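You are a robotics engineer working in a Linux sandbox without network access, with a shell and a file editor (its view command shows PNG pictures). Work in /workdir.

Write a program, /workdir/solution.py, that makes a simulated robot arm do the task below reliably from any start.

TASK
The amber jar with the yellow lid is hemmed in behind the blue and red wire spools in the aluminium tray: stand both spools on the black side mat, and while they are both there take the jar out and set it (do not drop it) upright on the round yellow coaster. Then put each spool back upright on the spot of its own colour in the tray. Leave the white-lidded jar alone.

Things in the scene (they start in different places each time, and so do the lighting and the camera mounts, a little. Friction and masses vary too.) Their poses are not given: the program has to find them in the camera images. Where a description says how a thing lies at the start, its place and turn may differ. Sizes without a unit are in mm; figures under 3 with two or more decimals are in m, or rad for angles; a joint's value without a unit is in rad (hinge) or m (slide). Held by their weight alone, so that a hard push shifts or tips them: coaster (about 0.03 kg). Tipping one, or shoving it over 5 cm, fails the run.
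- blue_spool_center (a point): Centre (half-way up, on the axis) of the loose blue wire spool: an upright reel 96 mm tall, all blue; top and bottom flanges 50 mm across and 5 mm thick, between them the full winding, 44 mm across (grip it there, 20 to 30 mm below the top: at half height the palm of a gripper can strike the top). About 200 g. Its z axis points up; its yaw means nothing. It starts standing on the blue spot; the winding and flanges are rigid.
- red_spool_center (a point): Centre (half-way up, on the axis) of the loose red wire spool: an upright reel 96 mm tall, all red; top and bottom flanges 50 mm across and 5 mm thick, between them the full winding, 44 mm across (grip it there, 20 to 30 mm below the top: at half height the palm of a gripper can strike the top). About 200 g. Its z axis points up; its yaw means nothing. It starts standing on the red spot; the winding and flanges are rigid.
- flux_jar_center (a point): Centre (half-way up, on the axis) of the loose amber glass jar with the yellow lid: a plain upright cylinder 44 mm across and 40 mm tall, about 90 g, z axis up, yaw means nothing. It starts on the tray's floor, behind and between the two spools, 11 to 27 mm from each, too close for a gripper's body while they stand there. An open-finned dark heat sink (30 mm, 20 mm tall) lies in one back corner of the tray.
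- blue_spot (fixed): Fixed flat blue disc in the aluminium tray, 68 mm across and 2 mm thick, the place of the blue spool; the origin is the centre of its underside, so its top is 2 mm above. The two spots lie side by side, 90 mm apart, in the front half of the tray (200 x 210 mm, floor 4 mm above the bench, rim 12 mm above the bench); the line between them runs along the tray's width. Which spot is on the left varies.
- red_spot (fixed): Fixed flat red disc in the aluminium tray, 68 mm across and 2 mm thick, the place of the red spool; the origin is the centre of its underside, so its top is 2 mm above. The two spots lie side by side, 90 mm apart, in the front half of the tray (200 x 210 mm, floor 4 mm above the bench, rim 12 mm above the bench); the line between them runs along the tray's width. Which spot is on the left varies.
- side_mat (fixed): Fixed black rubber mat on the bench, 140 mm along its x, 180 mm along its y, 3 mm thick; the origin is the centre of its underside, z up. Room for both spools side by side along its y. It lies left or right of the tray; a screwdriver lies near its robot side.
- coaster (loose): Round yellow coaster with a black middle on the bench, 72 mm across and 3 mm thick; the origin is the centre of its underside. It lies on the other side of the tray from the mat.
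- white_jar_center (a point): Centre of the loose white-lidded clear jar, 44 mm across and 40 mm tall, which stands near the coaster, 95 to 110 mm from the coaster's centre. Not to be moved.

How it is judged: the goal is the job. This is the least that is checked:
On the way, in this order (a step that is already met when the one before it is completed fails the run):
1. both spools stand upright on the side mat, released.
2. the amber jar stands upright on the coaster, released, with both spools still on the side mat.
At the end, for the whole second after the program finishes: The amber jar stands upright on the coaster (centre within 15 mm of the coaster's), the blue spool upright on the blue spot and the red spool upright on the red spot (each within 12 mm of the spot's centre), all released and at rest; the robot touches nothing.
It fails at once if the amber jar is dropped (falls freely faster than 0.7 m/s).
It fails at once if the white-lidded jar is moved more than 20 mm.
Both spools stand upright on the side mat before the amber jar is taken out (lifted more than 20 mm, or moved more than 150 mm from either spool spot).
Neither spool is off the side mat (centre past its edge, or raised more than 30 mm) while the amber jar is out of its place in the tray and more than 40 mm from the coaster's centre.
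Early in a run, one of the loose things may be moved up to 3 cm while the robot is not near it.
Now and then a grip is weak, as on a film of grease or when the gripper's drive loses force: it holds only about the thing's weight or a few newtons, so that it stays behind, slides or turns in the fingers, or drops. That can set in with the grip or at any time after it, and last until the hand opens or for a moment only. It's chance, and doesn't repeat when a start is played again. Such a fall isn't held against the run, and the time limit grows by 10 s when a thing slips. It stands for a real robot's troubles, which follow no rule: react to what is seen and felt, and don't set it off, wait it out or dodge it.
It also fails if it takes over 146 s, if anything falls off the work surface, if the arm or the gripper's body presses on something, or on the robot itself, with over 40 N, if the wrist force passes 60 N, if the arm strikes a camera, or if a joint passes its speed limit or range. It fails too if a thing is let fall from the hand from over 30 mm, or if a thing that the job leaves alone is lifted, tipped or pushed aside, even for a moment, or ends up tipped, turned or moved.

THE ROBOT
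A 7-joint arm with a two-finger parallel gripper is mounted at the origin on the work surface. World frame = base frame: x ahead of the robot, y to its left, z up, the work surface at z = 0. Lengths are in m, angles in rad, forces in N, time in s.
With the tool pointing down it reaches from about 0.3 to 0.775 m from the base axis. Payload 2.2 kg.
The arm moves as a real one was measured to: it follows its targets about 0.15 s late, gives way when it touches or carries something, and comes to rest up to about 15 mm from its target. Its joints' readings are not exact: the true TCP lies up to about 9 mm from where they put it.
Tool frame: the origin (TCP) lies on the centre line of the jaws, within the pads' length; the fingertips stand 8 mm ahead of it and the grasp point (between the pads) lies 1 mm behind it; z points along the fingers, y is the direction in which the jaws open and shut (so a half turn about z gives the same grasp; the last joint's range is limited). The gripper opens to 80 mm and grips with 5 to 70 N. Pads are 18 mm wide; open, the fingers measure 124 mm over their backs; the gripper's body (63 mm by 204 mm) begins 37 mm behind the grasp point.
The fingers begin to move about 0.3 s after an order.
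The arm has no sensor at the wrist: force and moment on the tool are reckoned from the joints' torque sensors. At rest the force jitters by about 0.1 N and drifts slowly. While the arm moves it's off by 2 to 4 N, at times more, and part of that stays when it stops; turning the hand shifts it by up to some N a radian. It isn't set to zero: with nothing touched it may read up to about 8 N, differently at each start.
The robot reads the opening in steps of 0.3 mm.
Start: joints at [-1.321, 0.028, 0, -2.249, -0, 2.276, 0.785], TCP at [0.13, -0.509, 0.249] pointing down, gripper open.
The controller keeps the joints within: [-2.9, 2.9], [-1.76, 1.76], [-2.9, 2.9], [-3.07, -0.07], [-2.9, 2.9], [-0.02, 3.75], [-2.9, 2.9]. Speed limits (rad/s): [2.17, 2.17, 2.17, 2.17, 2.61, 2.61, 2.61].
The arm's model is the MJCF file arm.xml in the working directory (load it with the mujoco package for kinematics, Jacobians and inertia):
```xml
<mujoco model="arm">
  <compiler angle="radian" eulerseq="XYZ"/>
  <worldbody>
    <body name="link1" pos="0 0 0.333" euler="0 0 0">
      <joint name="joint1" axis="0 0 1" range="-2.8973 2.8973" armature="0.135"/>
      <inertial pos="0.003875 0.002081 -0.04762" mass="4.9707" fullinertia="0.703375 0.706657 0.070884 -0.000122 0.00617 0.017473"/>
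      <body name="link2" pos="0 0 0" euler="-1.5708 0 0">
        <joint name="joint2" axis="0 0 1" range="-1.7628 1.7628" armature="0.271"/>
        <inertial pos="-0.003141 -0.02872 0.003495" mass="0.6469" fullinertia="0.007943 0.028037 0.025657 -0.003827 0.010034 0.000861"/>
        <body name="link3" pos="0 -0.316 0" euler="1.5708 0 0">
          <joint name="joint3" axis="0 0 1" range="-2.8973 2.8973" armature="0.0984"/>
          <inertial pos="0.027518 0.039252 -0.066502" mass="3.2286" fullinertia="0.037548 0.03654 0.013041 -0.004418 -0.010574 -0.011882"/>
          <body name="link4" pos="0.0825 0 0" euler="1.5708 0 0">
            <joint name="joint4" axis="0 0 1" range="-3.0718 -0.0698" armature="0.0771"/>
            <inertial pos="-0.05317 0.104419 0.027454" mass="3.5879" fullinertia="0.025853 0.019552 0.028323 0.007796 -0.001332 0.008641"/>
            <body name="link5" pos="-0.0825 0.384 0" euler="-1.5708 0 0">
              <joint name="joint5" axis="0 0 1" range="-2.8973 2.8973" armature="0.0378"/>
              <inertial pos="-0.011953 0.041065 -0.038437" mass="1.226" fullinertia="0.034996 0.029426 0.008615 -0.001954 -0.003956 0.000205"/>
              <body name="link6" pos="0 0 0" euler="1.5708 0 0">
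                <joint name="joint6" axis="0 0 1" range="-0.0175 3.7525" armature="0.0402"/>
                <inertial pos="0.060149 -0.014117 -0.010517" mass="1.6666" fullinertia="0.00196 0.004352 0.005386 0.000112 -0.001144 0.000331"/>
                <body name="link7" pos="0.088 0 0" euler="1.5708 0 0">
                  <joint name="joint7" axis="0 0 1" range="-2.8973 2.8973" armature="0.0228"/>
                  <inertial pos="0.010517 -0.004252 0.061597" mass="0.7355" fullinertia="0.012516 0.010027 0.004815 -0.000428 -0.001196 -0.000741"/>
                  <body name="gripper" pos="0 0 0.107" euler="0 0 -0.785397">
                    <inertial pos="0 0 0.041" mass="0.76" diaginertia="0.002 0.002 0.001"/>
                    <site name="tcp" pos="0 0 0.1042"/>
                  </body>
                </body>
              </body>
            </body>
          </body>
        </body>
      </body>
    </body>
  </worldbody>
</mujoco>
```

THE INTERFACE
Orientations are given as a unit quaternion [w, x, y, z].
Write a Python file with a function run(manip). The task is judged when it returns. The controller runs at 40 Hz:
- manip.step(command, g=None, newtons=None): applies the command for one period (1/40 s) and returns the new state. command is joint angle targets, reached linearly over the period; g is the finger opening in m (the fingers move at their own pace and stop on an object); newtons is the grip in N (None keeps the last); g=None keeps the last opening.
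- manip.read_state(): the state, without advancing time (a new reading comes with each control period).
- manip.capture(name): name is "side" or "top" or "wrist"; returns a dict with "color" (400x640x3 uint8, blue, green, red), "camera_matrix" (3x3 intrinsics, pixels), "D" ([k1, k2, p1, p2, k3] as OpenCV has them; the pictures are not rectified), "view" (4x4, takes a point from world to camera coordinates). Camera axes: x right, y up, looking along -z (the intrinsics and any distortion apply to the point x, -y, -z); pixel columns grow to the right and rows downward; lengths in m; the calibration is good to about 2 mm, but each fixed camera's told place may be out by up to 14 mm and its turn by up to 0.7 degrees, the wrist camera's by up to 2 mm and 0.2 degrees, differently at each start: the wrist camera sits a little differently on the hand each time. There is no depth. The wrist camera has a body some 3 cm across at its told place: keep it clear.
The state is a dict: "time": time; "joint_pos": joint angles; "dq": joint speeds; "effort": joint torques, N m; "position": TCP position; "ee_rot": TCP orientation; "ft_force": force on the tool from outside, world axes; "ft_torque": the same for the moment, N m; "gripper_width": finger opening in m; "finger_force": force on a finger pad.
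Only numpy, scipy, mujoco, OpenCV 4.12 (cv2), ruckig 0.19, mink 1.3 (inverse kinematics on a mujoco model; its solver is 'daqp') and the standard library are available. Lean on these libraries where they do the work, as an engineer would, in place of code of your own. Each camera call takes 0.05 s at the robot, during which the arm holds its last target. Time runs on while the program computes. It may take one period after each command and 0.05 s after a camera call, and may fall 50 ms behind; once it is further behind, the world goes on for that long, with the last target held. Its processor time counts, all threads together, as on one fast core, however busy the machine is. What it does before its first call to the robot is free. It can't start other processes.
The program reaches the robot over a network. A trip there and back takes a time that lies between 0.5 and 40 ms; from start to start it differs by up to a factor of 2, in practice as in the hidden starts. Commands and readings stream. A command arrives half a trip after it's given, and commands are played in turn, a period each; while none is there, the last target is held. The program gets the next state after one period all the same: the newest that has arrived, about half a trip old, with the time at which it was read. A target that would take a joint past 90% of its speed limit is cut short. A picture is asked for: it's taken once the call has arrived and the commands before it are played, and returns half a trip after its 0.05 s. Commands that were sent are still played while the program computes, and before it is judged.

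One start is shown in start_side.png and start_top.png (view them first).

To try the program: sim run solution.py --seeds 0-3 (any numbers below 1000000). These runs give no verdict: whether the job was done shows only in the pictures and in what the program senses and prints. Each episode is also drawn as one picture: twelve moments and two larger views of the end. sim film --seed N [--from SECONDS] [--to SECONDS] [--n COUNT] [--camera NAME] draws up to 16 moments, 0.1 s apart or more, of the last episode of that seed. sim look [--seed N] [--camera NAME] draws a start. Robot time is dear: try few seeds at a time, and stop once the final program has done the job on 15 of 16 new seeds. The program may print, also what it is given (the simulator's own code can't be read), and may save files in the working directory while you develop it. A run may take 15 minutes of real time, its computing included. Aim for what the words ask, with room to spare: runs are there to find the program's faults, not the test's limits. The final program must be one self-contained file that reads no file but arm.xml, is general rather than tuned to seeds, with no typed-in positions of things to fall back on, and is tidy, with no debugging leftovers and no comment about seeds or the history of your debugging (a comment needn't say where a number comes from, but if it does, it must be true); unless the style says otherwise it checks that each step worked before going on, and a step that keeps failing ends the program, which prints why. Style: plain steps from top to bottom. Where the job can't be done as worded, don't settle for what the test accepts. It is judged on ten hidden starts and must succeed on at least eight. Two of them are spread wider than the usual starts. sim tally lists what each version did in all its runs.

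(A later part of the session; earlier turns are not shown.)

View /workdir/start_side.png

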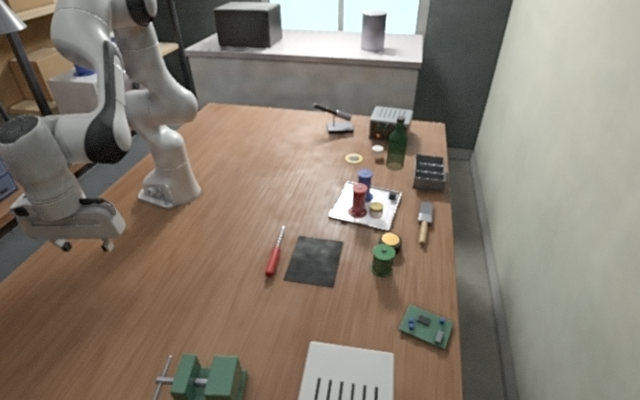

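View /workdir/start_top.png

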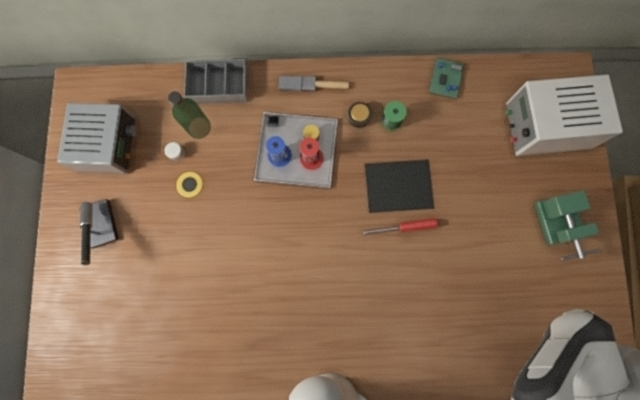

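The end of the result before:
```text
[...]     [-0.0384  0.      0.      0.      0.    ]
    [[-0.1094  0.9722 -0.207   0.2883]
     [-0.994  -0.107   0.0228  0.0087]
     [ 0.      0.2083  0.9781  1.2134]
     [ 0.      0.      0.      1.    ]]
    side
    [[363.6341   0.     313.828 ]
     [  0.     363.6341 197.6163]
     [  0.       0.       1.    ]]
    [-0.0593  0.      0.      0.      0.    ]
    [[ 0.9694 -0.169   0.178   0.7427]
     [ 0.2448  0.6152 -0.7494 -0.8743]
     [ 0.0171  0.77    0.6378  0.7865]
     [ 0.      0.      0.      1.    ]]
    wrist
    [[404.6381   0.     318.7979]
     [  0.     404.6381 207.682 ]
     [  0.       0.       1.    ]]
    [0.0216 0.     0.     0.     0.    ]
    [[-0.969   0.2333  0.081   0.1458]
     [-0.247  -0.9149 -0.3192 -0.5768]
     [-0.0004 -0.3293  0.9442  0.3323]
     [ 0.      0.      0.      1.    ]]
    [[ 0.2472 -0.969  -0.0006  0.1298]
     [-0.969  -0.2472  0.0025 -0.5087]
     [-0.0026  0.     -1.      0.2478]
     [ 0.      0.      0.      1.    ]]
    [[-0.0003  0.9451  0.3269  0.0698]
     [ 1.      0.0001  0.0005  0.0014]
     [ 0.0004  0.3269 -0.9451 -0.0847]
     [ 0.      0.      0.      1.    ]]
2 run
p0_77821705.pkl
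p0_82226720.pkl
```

```bash
cd /workdir; cat > probe1.py <<'E'
import numpy as np, pickle, cv2, mujoco, mink, ruckig
from scipy.spatial.transform import Rotation as R
DT=1/40
model=mujoco.MjModel.from_xml_path('arm.xml')
def down(yaw): return R.from_euler('z',yaw)*R.from_euler('x',np.pi)
def onplane(c,px,z):
    n=cv2.undistortPoints(np.array(px,float).reshape(-1,1,2),c['camera_matrix'],np.array(c['D'])).reshape(-1,2)
    T=np.linalg.inv(c['view']); d=np.c_[n[:,0],-n[:,1],-np.ones(len(n))]@T[:3,:3].T
    return T[:3,3]+d*((z-T[2,3])/d[:,2])[:,None]
def run(m):
    np.set_printoptions(precision=4,suppress=True)
    cfg=mink.Configuration(model); ft=mink.FrameTask('tcp','site',1,.5,lm_damping=1e-4); po=mink.PostureTask(model,np.array([0,0,.02,0,0,0,0])); po.set_target(np.zeros(7))
    s=m.read_state(); cfg.update(s['joint_pos']); log=[]; pics=[]
    M=R.from_quat(s['ee_rot'],scalar_first=True).as_matrix()
    cur=np.r_[s['position'],np.arctan2(M[1,0],M[0,0])]
    st=dict(cur=cur,bias=np.zeros(7),ki=0,hist=[cfg.q.copy()]*7)
    def tick(p,g=None,n=None):
        ft.set_target(mink.SE3.from_rotation_and_translation(mink.SO3.from_matrix(down(p[3]).as_matrix()),np.array(p[:3])))
        for _ in range(2): cfg.integrate_inplace(mink.solve_ik(cfg,[ft,po],DT,'daqp',1e-6),DT)
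        st['hist'].append(cfg.q.copy())
        s=m.step(cfg.q+st['bias'],g,n)
        st['bias']+=st['ki']*DT*(st['hist'][-7]-s['joint_pos'])
        log.append(dict(s,p=np.array(p),qd=cfg.q.copy(),bias=st['bias'].copy())); st['cur']=np.array(p); return s
    def go(p,v=.4,hold=30):
        o=ruckig.Ruckig(4,DT); i=ruckig.InputParameter(4); t=ruckig.Trajectory(4)
        i.current_position=list(st['cur']); i.target_position=list(p); i.max_velocity=[v]*3+[1.5]; i.max_acceleration=[1.]*3+[4]; i.max_jerk=[6.]*3+[25]; i.synchronization=ruckig.Synchronization.Phase
        o.calculate(i,t)
        for k in np.arange(DT,t.duration+DT,DT): s=tick(t.at_time(min(k,t.duration))[0])
        for k in range(hold): s=tick(p)
        print(round(s['time'],2),np.array(p),(s['position']-p[:3])*1000,s['ft_force'])
    def snap(tag):
        pics.append((tag,m.read_state(),{n:m.capture(n) for n in ('wrist','top','side')}))
    snap('start'); top=pics[0][2]['top']; hsv=cv2.cvtColor(top['color'],cv2.COLOR_BGR2HSV)
    # seed 1 layout read from the top picture
    b=onplane(top,[318,205],.102)[0]; r=onplane(top,[282,203],.102)[0]; j=onplane(top,[303,188],.044)[0]; mat=onplane(top,[408,251],.003)[0]; co=onplane(top,[230,221],.003)[0]
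    print(b,r,j,mat,co)
    Y=-np.pi/2
    go([*mat[:2],.25,Y]); snap('mat')
    c=(b+r)/2
    go([*c[:2],.25,Y]); snap('tray')
    go([*b[:2],.16,Y]); snap('b')
    st['ki']=3
    go([*r[:2],.16,Y]); snap('r')
    go([*co[:2],.2,0]); snap('co')
    go([*co[:2],.11,0]); snap('co2')
    go([*co[:2],.2,0])
    go([*c[:2],.2,0]); snap('tray0')
    go([*b[:2],.14,Y]); snap('b2')
    go([*mat[:2],.14,Y]); snap('mat2')
    for k in range(30): tick(st['cur'],0.0,20)
    go([*mat[:2],.04,Y]); snap('mat3')
    f0=m.read_state()['ft_force'][2]; p=st['cur'].copy()
    while p[2]>-.02:
        p[2]-=.025*DT; s=tick(p)
        if s['ft_force'][2]-f0>12: break
    print(p,s['position'],s['ft_force'])
    go([*mat[:2],.1,Y])
    pickle.dump((log,pics),open('d/p1.pkl','wb'))
E
sim run probe1.py --seeds 1; python -c "
import pickle,cv2,numpy as np
l,p=pickle.load(open('d/p1.pkl','rb'))
I=[x[2]['wrist']['color'] for x in p[1:]]
cv2.imwrite('m.png',np.vstack([np.hstack(I[k:k+3]) for k in (0,3,6)]))"; python -c "import matplotlib"
```

View /workdir/m.png

```text
seed 1: ran (26.91 s, 0.07 s of it while the program computed)
  peaks (forces smoothed over 0.04 s; joint_speed as a share of its limit): {'wrist_N': 15.24, 'joint_speed': 0.6}
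  printed:
    [0.4873 0.0096 0.102 ] [0.4965 0.1008 0.102 ] [0.5472 0.0489 0.044 ] [ 0.3699 -0.227   0.003 ] [0.4725 0.2549 0.003 ]
    2.18 [ 0.3699 -0.227   0.25   -1.5708] [-3.6052 -0.0666 -0.164 ] [-0.0577 -2.2371 -0.6204]
    4.38 [ 0.4919  0.0552  0.25   -1.5708] [-2.2586 -1.2854 -3.5859] [-1.5811  0.014  -2.7675]
    6.08 [ 0.4873  0.0096  0.16   -1.5708] [-2.2489 -0.4039 -4.8809] [-1.9942 -2.8099  0.2744]
    7.8 [ 0.4965  0.1008  0.16   -1.5708] [ 2.721  -0.1126 -1.8448] [-0.6249 -3.9382  0.6525]
    10.31 [0.4725 0.2549 0.2    0.    ] [ 1.7939 -0.1391 -1.3398] [ 1.606   2.2129 -0.251 ]
    12.03 [0.4725 0.2549 0.11   0.    ] [ 3.0341  2.2553 -1.212 ] [ 3.1745  1.6685 -1.2857]
    13.73 [0.4725 0.2549 0.2    0.    ] [-1.3133 -0.7826  0.6686] [ 1.3229  3.5649 -1.5193]
    15.58 [0.4919 0.0552 0.2    0.    ] [-0.5976  0.1801 -0.542 ] [ 0.4915  2.1646 -1.6666]
    18.09 [ 0.4873  0.0096  0.14   -1.5708] [ 0.1988  0.5171 -0.492 ] [-0.8863 -1.6081 -0.6586]
    20.18 [ 0.3699 -0.227   0.14   -1.5708] [ 1.4129 -0.6729 -1.5704] [-1.3532 -2.8054 -1.0947]
    22.67 [ 0.3699 -0.227   0.04   -1.5708] [ 2.0188 -1.4448 -0.3737] [-0.4969 -2.4266 -0.1609]
    [ 0.3699 -0.227   0.0112 -1.5708] [ 0.3694 -0.227   0.0142] [-8.8072  3.9762 21.0978]
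    25.53 [ 0.3699 -0.227   0.1    -1.5708] [-2.2535  1.2838  0.1845] [-0.7411 -1.7444 -0.8298]
seed 1 drawn, picture: /workdir/pics/film_3_1.png
1 run
Traceback (most recent call last):
  File "<string>", line 1, in <module>
    import matplotlib
ModuleNotFoundError: No module named 'matplotlib'
```

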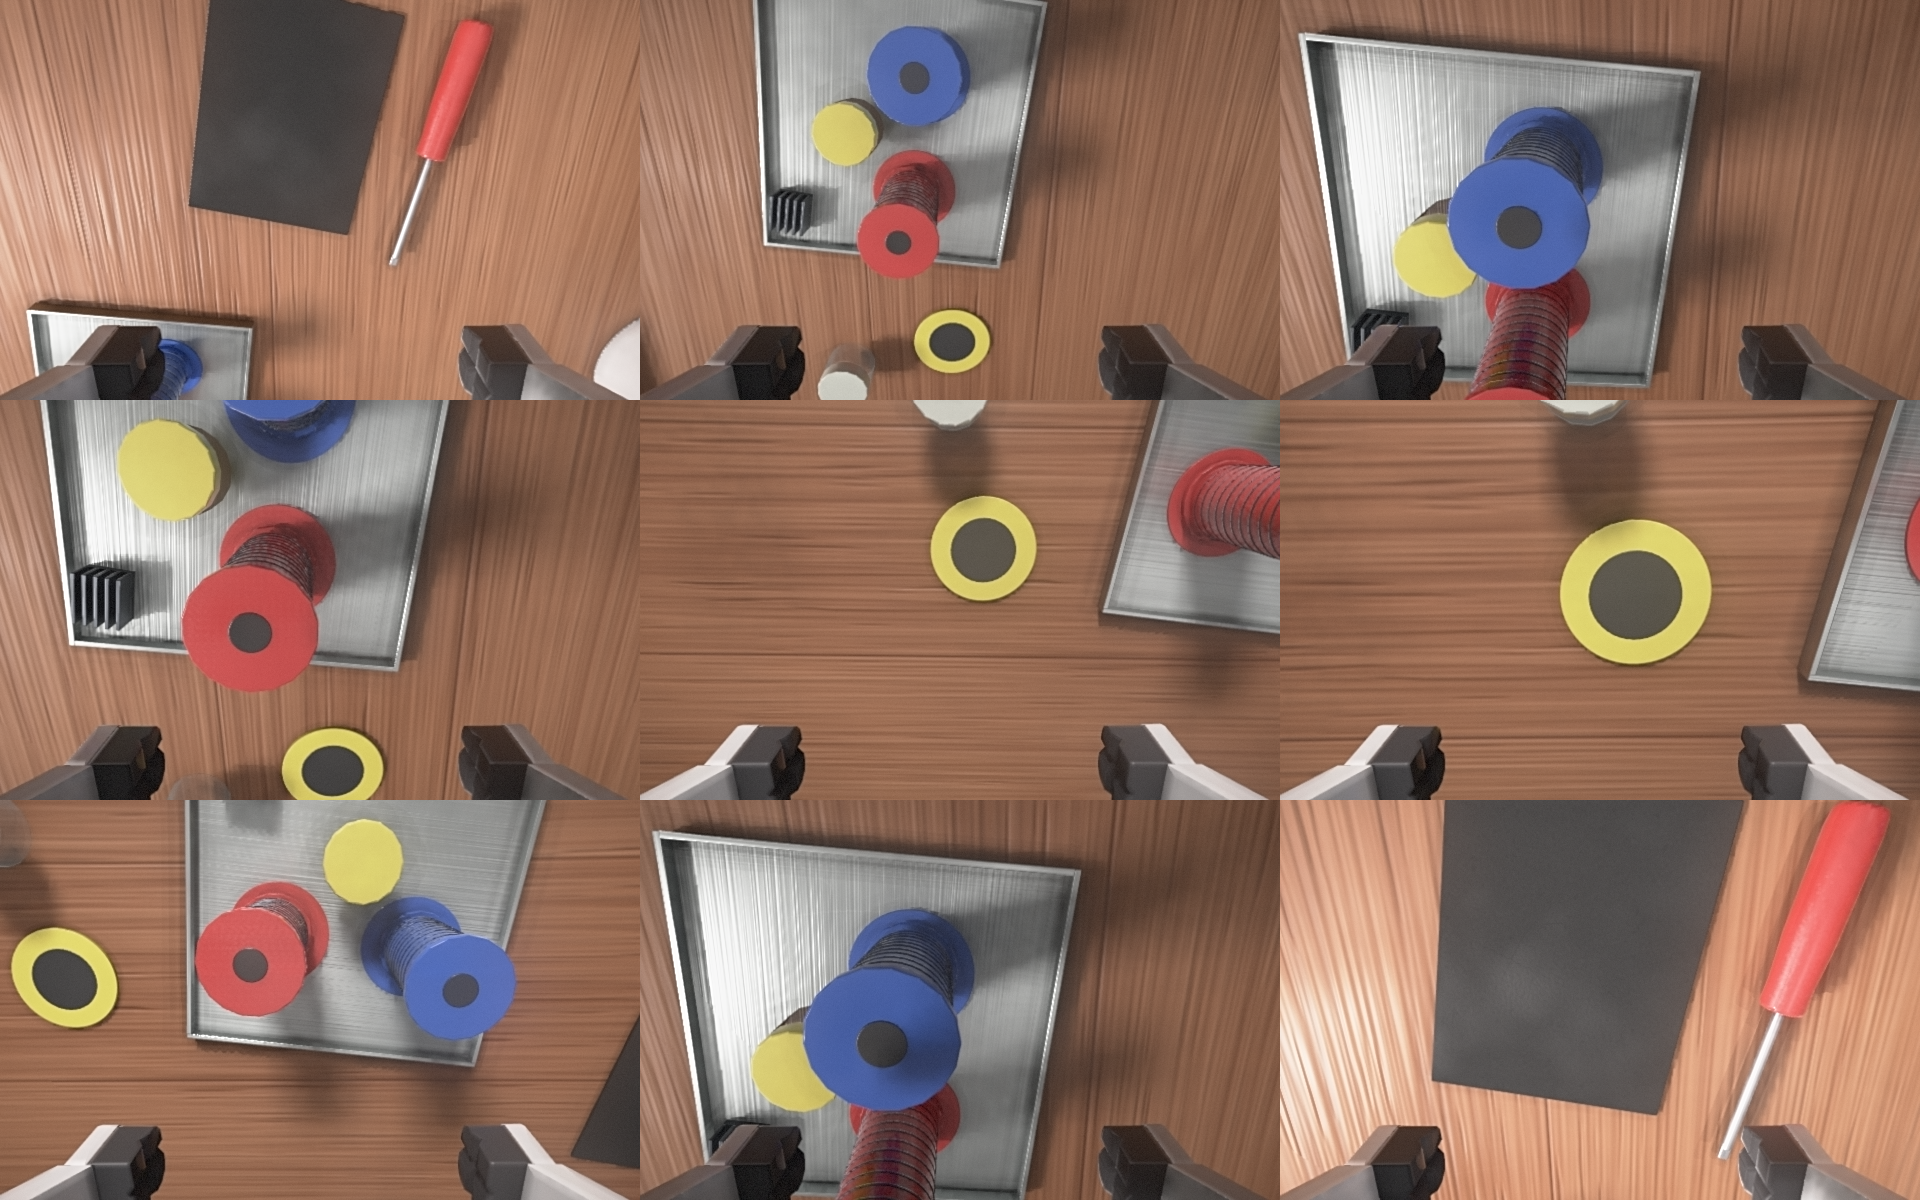

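```bash
cd /workdir; cat > an.py <<'E'
import pickle,cv2,numpy as np
from probe1 import onplane,down,R
np.set_printoptions(precision=1,suppress=True,linewidth=200)
l,p=pickle.load(open('d/p1.pkl','rb'))
for k,s in enumerate(l):
    t=s['time']
    if (4.5<t<13.8 and k%4==0) or (21<t<23.5 and k%4==0) or 23.5<t<24.5:
        e=(R.from_quat(s['ee_rot'],scalar_first=True)*down(l[k-6]['p'][3]).inv()).as_rotvec()*57.3
        print(round(t,2),s['p'][:3]*1000,(s['position']-l[k-6]['p'][:3])*1000,e,s['ft_force'])
print([(round(s['time'],2),round(s['gripper_width']*1000,1),round(s['finger_force'],1)) for s in l if 20.3<s['time']<22][::2])
for tag,s,c in p:
    w=c['wrist'];h=cv2.cvtColor(w['color'],cv2.COLOR_BGR2HSV)
    for n,m,z in (('b',(abs(h[...,0]-113.)<10)&(h[...,1]>90),.102),('r',((h[...,0]<4)|(h[...,0]>170))&(h[...,1]>100),.102),('y',(abs(h[...,0]-28.)<6)&(h[...,1]>80),.003)):
        cs,hi=cv2.findContours(m.astype('u1'),cv2.RETR_CCOMP,cv2.CHAIN_APPROX_NONE)
        for cc,hh in zip(cs,hi[0] if cs else []):
            if cv2.contourArea(cc)>200 and (hh[3]>=0 or n=='y'):
                P=onplane(w,cc,z)[:,:2]; a=np.linalg.lstsq(np.c_[2*P,np.ones(len(P))],(P**2).sum(1))[0]; r=np.linalg.norm(P-a[:2],axis=1)
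                if r.std()<.002: print(tag,n,a[:2]*1000,round(r.mean()*1000,2),round(r.std()*1000,2))
I=[]
for f in ['start_top.png']+[f'pics/look_{i}.png' for i in (2,3,5,6)]:
    im=cv2.imread(f)[90:290,140:460]; h=cv2.cvtColor(im,cv2.COLOR_BGR2HSV)
    I.append(np.hstack([im]+[cv2.cvtColor(x,cv2.COLOR_GRAY2BGR) for x in (np.clip(((h[...,0].astype(int)+10)%180)*5,0,255).astype('u1'),h[...,1],h[...,2])]))
cv2.imwrite('m.png',cv2.resize(np.vstack(I),None,fx=1.5,fy=1.5))
E
python an.py
```

View /workdir/m.png

```text
4.61 [491.9  55.  249.6] [-2.3 -1.3 -3.6] [-0.1  0.3  1. ] [-1.7 -0.  -2.9]
4.71 [491.6  52.5 244.6] [-2.3 -1.3 -3.6] [-0.1  0.3  1. ] [-1.7 -0.1 -2.9]
4.81 [490.9  45.4 230.6] [-2.2 -0.7 -2. ] [-0.1  0.3  1. ] [-1.1  0.5 -1.5]
4.91 [489.9  34.7 209.5] [-3.4  0.8  1.6] [-0.1  0.9  0.6] [-0.9 -1.2  1.3]
5.01 [488.7  23.4 187.2] [-4.8  2.   3.9] [-0.1  1.3 -0.2] [-0.1 -1.9  1.6]
5.11 [487.8  14.6 169.7] [-6.   1.4  2.2] [-0.1  1.5 -0.8] [-0.5 -1.   1.8]
5.21 [487.4  10.4 161.5] [-6.2 -0.2 -1.1] [-0.1  1.7 -1. ] [ 0.2 -1.7 -0.2]
5.31 [487.3   9.6 160. ] [-4.8 -1.  -4.5] [-0.1  1.8 -1. ] [-0.3 -1.9 -0.6]
5.41 [487.3   9.6 160. ] [-3.6 -0.7 -6.9] [-0.1  1.7 -1. ] [-0.8 -2.8  0.4]
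5.51 [487.3   9.6 160. ] [-2.8 -0.4 -6.2] [-0.1  1.5 -1. ] [-1.3 -2.8  0.8]
5.61 [487.3   9.6 160. ] [-2.4 -0.4 -5.2] [-0.1  1.4 -1. ] [-1.6 -2.6  0.3]
5.71 [487.3   9.6 160. ] [-2.3 -0.4 -4.9] [-0.1  1.3 -1. ] [-1.8 -2.7  0.1]
5.81 [487.3   9.6 160. ] [-2.3 -0.4 -4.9] [-0.1  1.3 -1. ] [-2.  -2.9  0.2]
5.91 [487.3   9.6 160. ] [-2.3 -0.4 -4.9] [-0.1  1.3 -1. ] [-2.  -2.8  0.1]
6.01 [487.3   9.6 160. ] [-2.3 -0.4 -4.9] [-0.1  1.3 -1. ] [-2.1 -2.7  0.2]
6.28 [487.3   9.6 160. ] [-2.3 -0.4 -4.9] [-0.1  1.3 -1. ] [-2.2 -2.8  0.2]
6.38 [487.5  11.6 160. ] [-2.2 -0.4 -4.9] [-0.1  1.3 -1. ] [-2.3 -2.7  0.2]
6.47 [488.5  20.8 160. ] [-1.8 -0.3 -4.5] [-0.   1.2 -0.9] [-1.4 -3.3 -0.6]
6.58 [490.3  39.1 160. ] [-1.1 -1.2 -3.4] [-0.   0.8 -0.4] [-0.2 -3.9 -1.2]
6.67 [492.6  61.7 160. ] [-0.8 -2.5 -1.6] [0.  0.4 0.9] [-0.9 -5.  -0. ]
6.78 [494.7  82.6 160. ] [-1.3 -1.1  1. ] [0.1 0.  1.8] [-0.3 -4.3 -0.7]
6.88 [496.   96.1 160. ] [-2.8  2.9  4.3] [ 0.1 -0.4  2. ] [ 0.2 -2.6 -1. ]
6.97 [496.4 100.5 160. ] [-4.3  6.1  6.2] [ 0.2 -0.8  1.8] [ 1.2 -1.   0.4]
7.08 [496.5 100.8 160. ] [-4.3  6.3  5.4] [ 0.3 -0.8  1.3] [-0.  -3.3 -0.5]
7.17 [496.5 100.8 160. ] [-2.4  1.8  2.7] [ 0.2 -0.6  0.6] [-1.5 -2.5 -0.6]
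7.28 [496.5 100.8 160. ] [ 0.  -3.6 -0.1] [ 0.  -0.4 -0. ] [-1.3 -3.2 -0.3]
7.38 [496.5 100.8 160. ] [ 1.8 -5.2 -1.8] [-0.  -0.3 -0.3] [-1.7 -3.5  0.7]
7.47 [496.5 100.8 160. ] [ 2.8 -4.5 -2.3] [-0.  -0.3 -0.3] [-2.8 -3.3  0. ]
7.58 [496.5 100.8 160. ] [ 3.1 -3.1 -2. ] [-0.  -0.3 -0.3] [-2.6 -3.5  0.5]
7.67 [496.5 100.8 160. ] [ 3.  -1.6 -1.8] [-0.  -0.4 -0.2] [-1.3 -3.9 -0.1]
7.78 [496.5 100.8 160. ] [ 2.8 -0.3 -1.8] [ 0.  -0.4 -0.2] [-0.6 -3.8  0.7]
8.03 [496.4 101.  160. ] [ 2.6  0.6 -1.8] [ 0.  -0.4 -0.1] [-0.2 -4.6  0.6]
8.13 [496.1 103.  160.6] [ 2.6  0.7 -1.9] [ 0.  -0.4 -0.1] [-0.2 -4.5  0.6]
8.23 [495.2 108.7 162. ] [ 2.5  0.9 -2.1] [ 0.  -0.4 -0.4] [-0.2 -4.2  0.2]
8.33 [493.8 118.3 164.5] [ 2.4  1.3 -2.8] [ 0.1 -0.4 -1.7] [ 0.5 -5.6 -0. ]
8.43 [491.7 131.5 167.9] [ 2.3  1.9 -3.3] [ 0.1 -0.4 -2.6] [-0.4 -4.2 -2.8]
8.53 [489.4 146.1 171.7] [ 1.9  2.5 -2.7] [ 0.1 -0.3 -3.2] [-0.9 -3.5 -1.6]
8.63 [487.2 160.8 175.6] [ 1.1  2.8 -1.2] [ 0.1 -0.2 -3.4] [ 0.1 -2.2 -0.4]
8.73 [484.9 175.5 179.4] [0.  3.1 0.7] [ 0.1 -0.2 -3. ] [ 2.1 -2.  -1.9]
8.83 [482.6 190.2 183.2] [-1.   2.6  1.9] [ 0.1 -0.2 -2.2] [ 0.5 -2.5 -0.5]
8.93 [480.3 204.9 187. ] [-1.5  1.5  2.2] [ 0.1 -0.2 -1.3] [ 1.5 -1.5 -2.7]
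9.03 [478.  219.7 190.8] [-1.7  0.5  2. ] [ 0.1 -0.2 -0.6] [ 2.5 -0.7 -2. ]
9.13 [475.9 233.5 194.4] [-2.  -0.3  2.3] [ 0.2 -0.2 -0.1] [ 2.3 -1.2 -0. ]
9.23 [474.2 244.4 197.3] [-2.4 -0.6  3. ] [ 0.2 -0.2  0.1] [ 3.   1.6 -1.4]
9.33 [473.1 251.3 199.1] [-3.  -0.7  4. ] [ 0.2 -0.3  0.4] [ 1.7  2.9 -0.5]
9.43 [472.6 254.4 199.9] [-3.  -0.8  4.2] [ 0.2 -0.3  0.9] [ 1.7  1.3 -1.2]
9.53 [472.5 254.9 200. ] [-2.1 -1.3  3. ] [ 0.1 -0.2  1.5] [ 1.5  2.7 -0.2]
9.63 [472.5 254.9 200. ] [-0.6 -1.9  0.9] [-0.  -0.1  2.2] [1.1 3.1 0.8]
9.73 [472.5 254.9 200. ] [ 0.9 -2.3 -1.1] [-0.1  0.1  2.4] [1.6 3.8 1.4]
9.83 [472.5 254.9 200. ] [ 1.7 -2.1 -2.1] [-0.1  0.1  2.4] [0.4 3.3 1.3]
9.93 [472.5 254.9 200. ] [ 2.1 -1.7 -1.9] [-0.1  0.1  2.4] [-0.2  3.2  0.8]
10.03 [472.5 254.9 200. ] [ 2.2 -1.3 -1.5] [-0.1  0.1  2.4] [0.1 2.8 0.3]
10.13 [472.5 254.9 200. ] [ 2.2 -1.  -1.3] [-0.1  0.1  2.1] [0.6 2.4 0.6]
10.23 [472.5 254.9 200. ] [ 2.  -0.5 -1.3] [-0.1  0.1  1.6] [ 1.3  2.1 -0.1]
10.5 [472.5 254.9 200. ] [ 1.6  0.3 -1.3] [-0.1  0.1  0.3] [2.1 2.4 0.5]
10.6 [472.5 254.9 198. ] [ 1.6  0.3 -1.3] [-0.1  0.1  0.2] [2.2 2.4 0.1]
10.7 [472.5 254.9 188.8] [ 1.6  0.3 -0.9] [-0.1  0.1  0.1] [2.1 2.3 0.1]
10.8 [472.5 254.9 170.6] [ 1.  -0.   2.5] [-0.2  0.2 -0. ] [3.2 2.6 2.1]
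10.9 [472.5 254.9 148.1] [-2.6 -2.   7.1] [-0.7  1.1 -0.1] [3.5 3.4 2.1]
11.0 [472.5 254.9 127.5] [-5.4 -3.6  8.4] [-1.   1.7 -0.1] [2.7 3.3 0.9]
11.1 [472.5 254.9 114.4] [-6.  -3.7  4.5] [-1.   1.6 -0.1] [ 1.1  3.6 -1.5]
11.2 [472.5 254.9 110.3] [-4.7 -2.7 -2.6] [-0.8  1.3 -0. ] [ 1.1  2.  -0.4]
11.3 [472.5 254.9 110. ] [-3.1 -1.6 -9.6] [-0.5  0.8 -0. ] [ 1.6  1.3 -2.8]
11.4 [472.5 254.9 110. ] [ -0.4   0.2 -10.4] [-0.2  0.2  0. ] [ 1.2  1.8 -0.9]
11.5 [472.5 254.9 110. ] [ 3.4  2.4 -6. ] [ 0.1 -0.3  0. ] [ 2.4  1.8 -1.1]
11.6 [472.5 254.9 110. ] [ 5.5  3.6 -1.7] [ 0.3 -0.8  0. ] [ 2.   2.8 -2.1]
11.7 [472.5 254.9 110. ] [6.4 4.1 0.9] [ 0.5 -1.   0. ] [ 1.4  1.9 -2.5]
11.8 [472.5 254.9 110. ] [6.4 4.1 1.4] [ 0.5 -1.   0. ] [ 1.6  2.1 -2.9]
11.9 [472.5 254.9 110. ] [5.1 3.4 0.3] [ 0.4 -0.9  0. ] [ 2.5  1.9 -2. ]
12.0 [472.5 254.9 110. ] [ 3.4  2.5 -1. ] [ 0.3 -0.7  0. ] [ 3.   1.8 -1.6]
12.26 [472.5 254.9 110.4] [ 1.4  1.2 -1. ] [ 0.2 -0.6  0. ] [ 3.   2.  -0.9]
12.36 [472.5 254.9 115.4] [ 1.3  1.1 -0.6] [ 0.2 -0.6  0. ] [ 2.8  1.8 -0.9]
12.46 [472.5 254.9 129.4] [ 1.   0.8 -1. ] [ 0.2 -0.5 -0. ] [ 2.2  2.1 -0.9]
12.56 [472.5 254.9 150.5] [ 0.9  0.6 -3.6] [ 0.2 -0.4 -0. ] [ 1.9  2.4 -1.9]
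12.66 [472.5 254.9 172.8] [ 1.1  0.6 -5.7] [ 0.2 -0.3 -0.1] [ 0.4  4.2 -1.9]
12.76 [472.5 254.9 190.3] [ 1.5  0.8 -3. ] [ 0.2 -0.3 -0.1] [-0.7  3.1 -1.3]
12.86 [472.5 254.9 198.5] [0.2 0.  3.4] [ 0.2 -0.3 -0.1] [ 2.4  4.1 -1. ]
12.96 [472.5 254.9 200. ] [-2.8 -1.6  9.8] [ 0.1 -0.2 -0.1] [2.6 3.4 0.1]
13.06 [472.5 254.9 200. ] [-4.8 -2.5 12.4] [ 0.  -0.1 -0.1] [2.2 2.1 0.6]
13.16 [472.5 254.9 200. ] [-6.3 -3.3  8.6] [-0.2  0.3 -0.1] [1.2 1.7 0.5]
13.26 [472.5 254.9 200. ] [-7.6 -4.1  2.6] [-0.5  0.9 -0.1] [2.4 3.8 0.7]
13.36 [472.5 254.9 200. ] [-8.5 -4.7 -2.2] [-0.7  1.3 -0.1] [2.6 3.  0.7]
13.46 [472.5 254.9 200. ] [-7.5 -4.1 -3.4] [-0.8  1.4 -0.1] [2.3 3.3 1.1]
13.56 [472.5 254.9 200. ] [-4.9 -2.7 -1.9] [-0.6  1.1 -0.1] [ 2.3  3.  -0.2]
13.66 [472.5 254.9 200. ] [-2.5 -1.4 -0.1] [-0.4  0.7 -0.1] [ 1.9  2.7 -0.8]
13.76 [472.5 254.9 200. ] [-1.  -0.6  0.8] [-0.2  0.4 -0.1] [ 1.6  3.7 -1.8]
21.04 [ 369.9 -227.   140. ] [ 1.4 -1.7 -1.8] [-0.1 -0.2 -0. ] [-1.5 -3.6 -1.2]
21.14 [ 369.9 -227.   139.9] [ 1.7 -1.3 -1.8] [-0.1 -0.2  0.1] [-1.2 -4.2 -1.7]
21.24 [ 369.9 -227.   136.6] [ 1.8 -1.1 -1.8] [-0.1 -0.2  0.1] [-0.7 -4.3 -1.5]
21.34 [ 369.9 -227.   125. ] [ 1.8 -1.  -0.8] [-0.1 -0.2  0.1] [-0.9 -4.2 -1.5]
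21.44 [ 369.9 -227.   104.5] [ 0.3 -0.2  4. ] [0.  0.  0.1] [ 0.1 -4.7  0.4]
21.54 [ 369.9 -227.    80.4] [-3.6  2.  10.2] [0.4 0.7 0.1] [ 1.  -2.5  2.1]
21.64 [ 369.9 -227.    58.7] [-6.1  3.5 13.3] [0.5 0.9 0.1] [-1.3 -2.9  1.9]
21.74 [ 369.9 -227.    45. ] [-7.7  4.4 10.1] [0.5 0.8 0.1] [-0.4 -1.8  0.2]
21.84 [ 369.9 -227.    40.4] [-8.4  4.6  1.8] [0.4 0.7 0. ] [-0.8 -0.5  0.4]
21.94 [ 369.9 -227.    40. ] [-5.4  2.6 -7.9] [0.3 0.5 0. ] [-2.6 -3.1 -2.4]
22.04 [ 369.9 -227.    40. ] [ -0.2  -0.7 -13.5] [0.1 0.3 0. ] [-1.3 -2.8 -2.5]
22.14 [ 369.9 -227.    40. ] [  4.8  -3.8 -12. ] [-0.1 -0.1  0. ] [-1.1 -2.3 -1.9]
22.24 [ 369.9 -227.    40. ] [ 7.5 -5.4 -8.7] [-0.4 -0.6  0. ] [-0.6 -2.8 -1.3]
22.34 [ 369.9 -227.    40. ] [ 9.  -6.2 -5.4] [-0.6 -0.9  0. ] [-0.7 -2.6 -1.2]
22.44 [ 369.9 -227.    40. ] [ 8.1 -5.4 -3. ] [-0.7 -1.   0.1] [-0.5 -3.2 -1.2]
22.54 [ 369.9 -227.    40. ] [ 5.4 -3.6 -1.6] [-0.6 -0.9  0.1] [-0.  -2.9 -0.4]
22.64 [ 369.9 -227.    40. ] [ 2.6 -1.8 -0.6] [-0.6 -0.8  0.1] [-0.7 -2.3 -0.1]
22.91 [ 369.9 -227.    38.1] [-0.3 -0.   1.2] [-0.3 -0.4  0.1] [ 1.1 -2.3 -0.2]
23.01 [ 369.9 -227.    35.6] [-0.7  0.2  1.7] [-0.3 -0.4  0.1] [ 0.5 -2.1  0.1]
23.11 [ 369.9 -227.    33.1] [-1.4  0.6  3.8] [-0.2 -0.3  0.1] [ 0.3 -1.7  0.5]
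23.21 [ 369.9 -227.    30.6] [-2.   1.   5.7] [-0.1 -0.2  0.1] [ 0.8 -1.7  0.7]
23.31 [ 369.9 -227.    28.1] [-3.1  1.7  6.3] [-0.   0.   0.1] [ 0.9 -2.5  1.5]
23.41 [ 369.9 -227.    25.6] [-5.1  2.9  5.4] [0.2 0.4 0.1] [ 0.7 -2.7  0.6]
23.51 [ 369.9 -227.    23.1] [-6.1  3.5  4.1] [0.4 0.8 0.1] [-0.  -1.8  1. ]
23.53 [ 369.9 -227.    22.5] [-6.1  3.5  3.8] [0.5 0.9 0.1] [ 0.2 -1.4  0.5]
23.56 [ 369.9 -227.    21.9] [-5.9  3.4  3.5] [0.5 0.9 0.1] [-0.1 -1.2  0.3]
23.58 [ 369.9 -227.    21.2] [-5.7  3.3  3.2] [0.6 1.  0.1] [-0.2 -1.   0.7]
23.61 [ 369.9 -227.    20.6] [-5.4  3.1  2.8] [0.6 1.  0.1] [-0.2 -1.3  0.6]
23.63 [ 369.9 -227.    20. ] [-5.1  2.9  2.6] [0.6 1.1 0.1] [-0.2 -1.5  0.8]
23.66 [ 369.9 -227.    19.4] [-4.7  2.7  2.3] [0.6 1.1 0.1] [-0.3 -1.7  0.2]
23.68 [ 369.9 -227.    18.7] [-4.3  2.4  2. ] [0.7 1.1 0.1] [ 0.3 -1.6 -0. ]
23.71 [ 369.9 -227.    18.1] [-3.8  2.1  1.7] [0.7 1.1 0.1] [ 0.5 -1.7  0.3]
23.73 [ 369.9 -227.    17.5] [-3.4  1.8  1.4] [0.6 1.1 0.1] [-0.5 -1.9 -0. ]
23.76 [ 369.9 -227.    16.9] [-2.9  1.5  1.1] [0.6 1.1 0.1] [ 0.1 -2.3 -0. ]
23.78 [ 369.9 -227.    16.2] [-2.4  1.3  0.8] [0.6 1.  0.1] [ 0.2 -2.1  0.1]
23.81 [ 369.9 -227.    15.6] [-2.   1.   0.5] [0.5 1.  0.1] [-0.  -2.7  0.1]
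23.83 [ 369.9 -227.    15. ] [-1.7  0.8  0.2] [0.5 0.9 0.1] [ 0.9 -3.2  0.6]
23.86 [ 369.9 -227.    14.4] [-1.4  0.6 -0.1] [0.5 0.9 0.1] [ 0.3 -3.   0.2]
23.88 [ 369.9 -227.    13.7] [-1.1  0.4 -0.3] [0.4 0.8 0.1] [ 0.1 -2.7 -0.2]
23.91 [ 369.9 -227.    13.1] [-0.9  0.3 -0.6] [0.4 0.7 0.1] [ 0.1 -2.3 -0.5]
23.93 [ 369.9 -227.    12.5] [-0.7  0.1 -0.9] [0.3 0.7 0.1] [ 0.5 -2.4 -0.4]
23.96 [ 369.9 -227.    11.9] [-0.5  0.  -1.1] [0.3 0.6 0.1] [-1.1 -1.2  4.3]
23.98 [ 369.9 -227.    11.2] [-0.4  0.  -0.8] [0.3 0.5 0.1] [-8.8  4.  21.1]
24.01 [ 369.9 -227.    11.3] [-0.5  0.  -0. ] [0.3 0.5 0.1] [-5.2  1.7 10.1]
24.03 [ 369.9 -227.    11.4] [-0.5  0.   0.6] [0.3 0.5 0.1] [-5.1  1.6 11. ]
24.06 [ 369.9 -227.    11.7] [-0.5  0.   1.3] [0.3 0.5 0.1] [-5.4  1.7 10.4]
24.08 [ 369.9 -227.    12.2] [-0.5  0.   1.9] [0.3 0.5 0.1] [-5.4  1.6 10.5]
24.11 [ 369.9 -227.    13.2] [-0.4  0.   2.5] [0.3 0.5 0.1] [-5.5  1.7 10.6]
24.13 [ 369.9 -227.    14.6] [-0.4  0.   3.1] [0.3 0.5 0.1] [-5.6  1.8 10.6]
24.16 [ 369.9 -227.    16.6] [-0.4  0.   3.1] [0.2 0.5 0.1] [-5.7  1.8 10.7]
24.18 [ 369.9 -227.    19.2] [-0.4  0.   3. ] [0.2 0.5 0.1] [-5.8  2.  10.7]
24.21 [ 369.9 -227.    22.4] [-0.4  0.   2.7] [0.2 0.5 0.1] [-6.   2.1 10.6]
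24.23 [ 369.9 -227.    26.3] [-0.4 -0.   2.2] [0.2 0.5 0.1] [-6.1  2.3 10.3]
24.26 [ 369.9 -227.    30.7] [-0.4 -0.   1.3] [0.2 0.5 0.1] [-5.7  1.9  7.4]
24.28 [ 369.9 -227.    35.5] [-0.3 -0.1 -0. ] [0.2 0.4 0.1] [-3.2  0.2  2.4]
24.31 [ 369.9 -227.    40.6] [ 0.  -0.3 -1.8] [0.2 0.4 0.1] [-1.2 -1.6 -1.5]
24.33 [ 369.9 -227.    46.1] [ 0.7 -0.7 -3.9] [0.1 0.2 0.1] [-1.  -1.8 -1.6]
24.36 [ 369.9 -227.    51.6] [ 1.5 -1.2 -6.3] [-0.   0.1  0.1] [-1.9 -1.5 -2.9]
24.38 [ 369.9 -227.    57.3] [ 2.5 -1.8 -8.9] [-0.1 -0.1  0.1] [-1.7 -0.5 -3.7]
24.41 [ 369.9 -227.    62.9] [  3.7  -2.6 -11.3] [-0.2 -0.3  0.1] [-1.8 -0.7 -4.7]
24.43 [ 369.9 -227.    68.4] [  5.3  -3.5 -13.5] [-0.4 -0.6  0.1] [-3.6 -1.2 -4.2]
24.46 [ 369.9 -227.    73.7] [  7.3  -4.7 -15.4] [-0.6 -0.9  0.1] [-2.  -2.4 -3.9]
24.48 [ 369.9 -227.    78.6] [  9.4  -6.  -16.8] [-0.8 -1.3  0.1] [-0.3 -1.5 -4.2]
[(20.37, 80.6, 0.0), (20.42, 80.6, 0.0), (20.47, 80.6, 0.0), (20.52, 80.6, 0.0), (20.57, 80.6, 0.0), (20.62, 80.6, 0.0), (20.67, 79.9, 0.0), (20.72, 76.5, 0.0), (20.77, 72.0, 0.0), (20.82, 67.1, 0.0), (20.87, 62.3, 0.0), (20.92, 57.4, 0.0), (20.97, 52.2, 0.0), (21.02, 47.4, 0.0), (21.07, 42.2, 0.0), (21.12, 37.4, 0.0), (21.17, 32.2, 0.0), (21.22, 27.3, 0.0), (21.27, 22.5, 0.0), (21.32, 17.3, 0.0), (21.37, 12.5, 0.0), (21.42, 7.3, 0.0), (21.47, 2.8, 0.0), (21.52, 1.0, 0.0), (21.57, 0.3, 0.0), (21.62, 0.3, 0.0), (21.67, 0.3, 0.0), (21.72, 0.3, 0.0), (21.77, 0.3, 0.0), (21.82, 0.3, 0.0), (21.87, 0.3, 0.0), (21.92, 0.3, 0.0), (21.97, 0.3, 0.0)]
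tray b [513.3 -10.3] 8.17 0.2
tray r [525.1  86.3] 7.59 0.32
tray y [491.1 233.8] 35.5 0.43
tray y [491.  234.5] 20.36 0.33
tray y [579.9  36.4] 24.65 0.31
b b [511.8  -6. ] 8.3 0.14
r r [524.5  89.6] 8.01 0.19
r y [489.5 239.4] 21.12 0.27
r y [583.5  32.9] 26.51 0.45
co y [489.6 236.7] 36.19 0.22
co y [489.5 236.7] 21.58 0.23
co2 y [486.9 238.6] 36.71 0.15
co2 y [486.8 238.7] 21.97 0.15
tray0 b [507.7 -11.9] 8.09 0.21
tray0 r [519.8  85.9] 7.84 0.25
tray0 y [486.8 235.1] 35.92 0.28
tray0 y [486.5 235.7] 21.19 0.26
tray0 y [564.8  25.7] 25.58 0.26
b2 b [511.6  -4.9] 8.45 0.18
```

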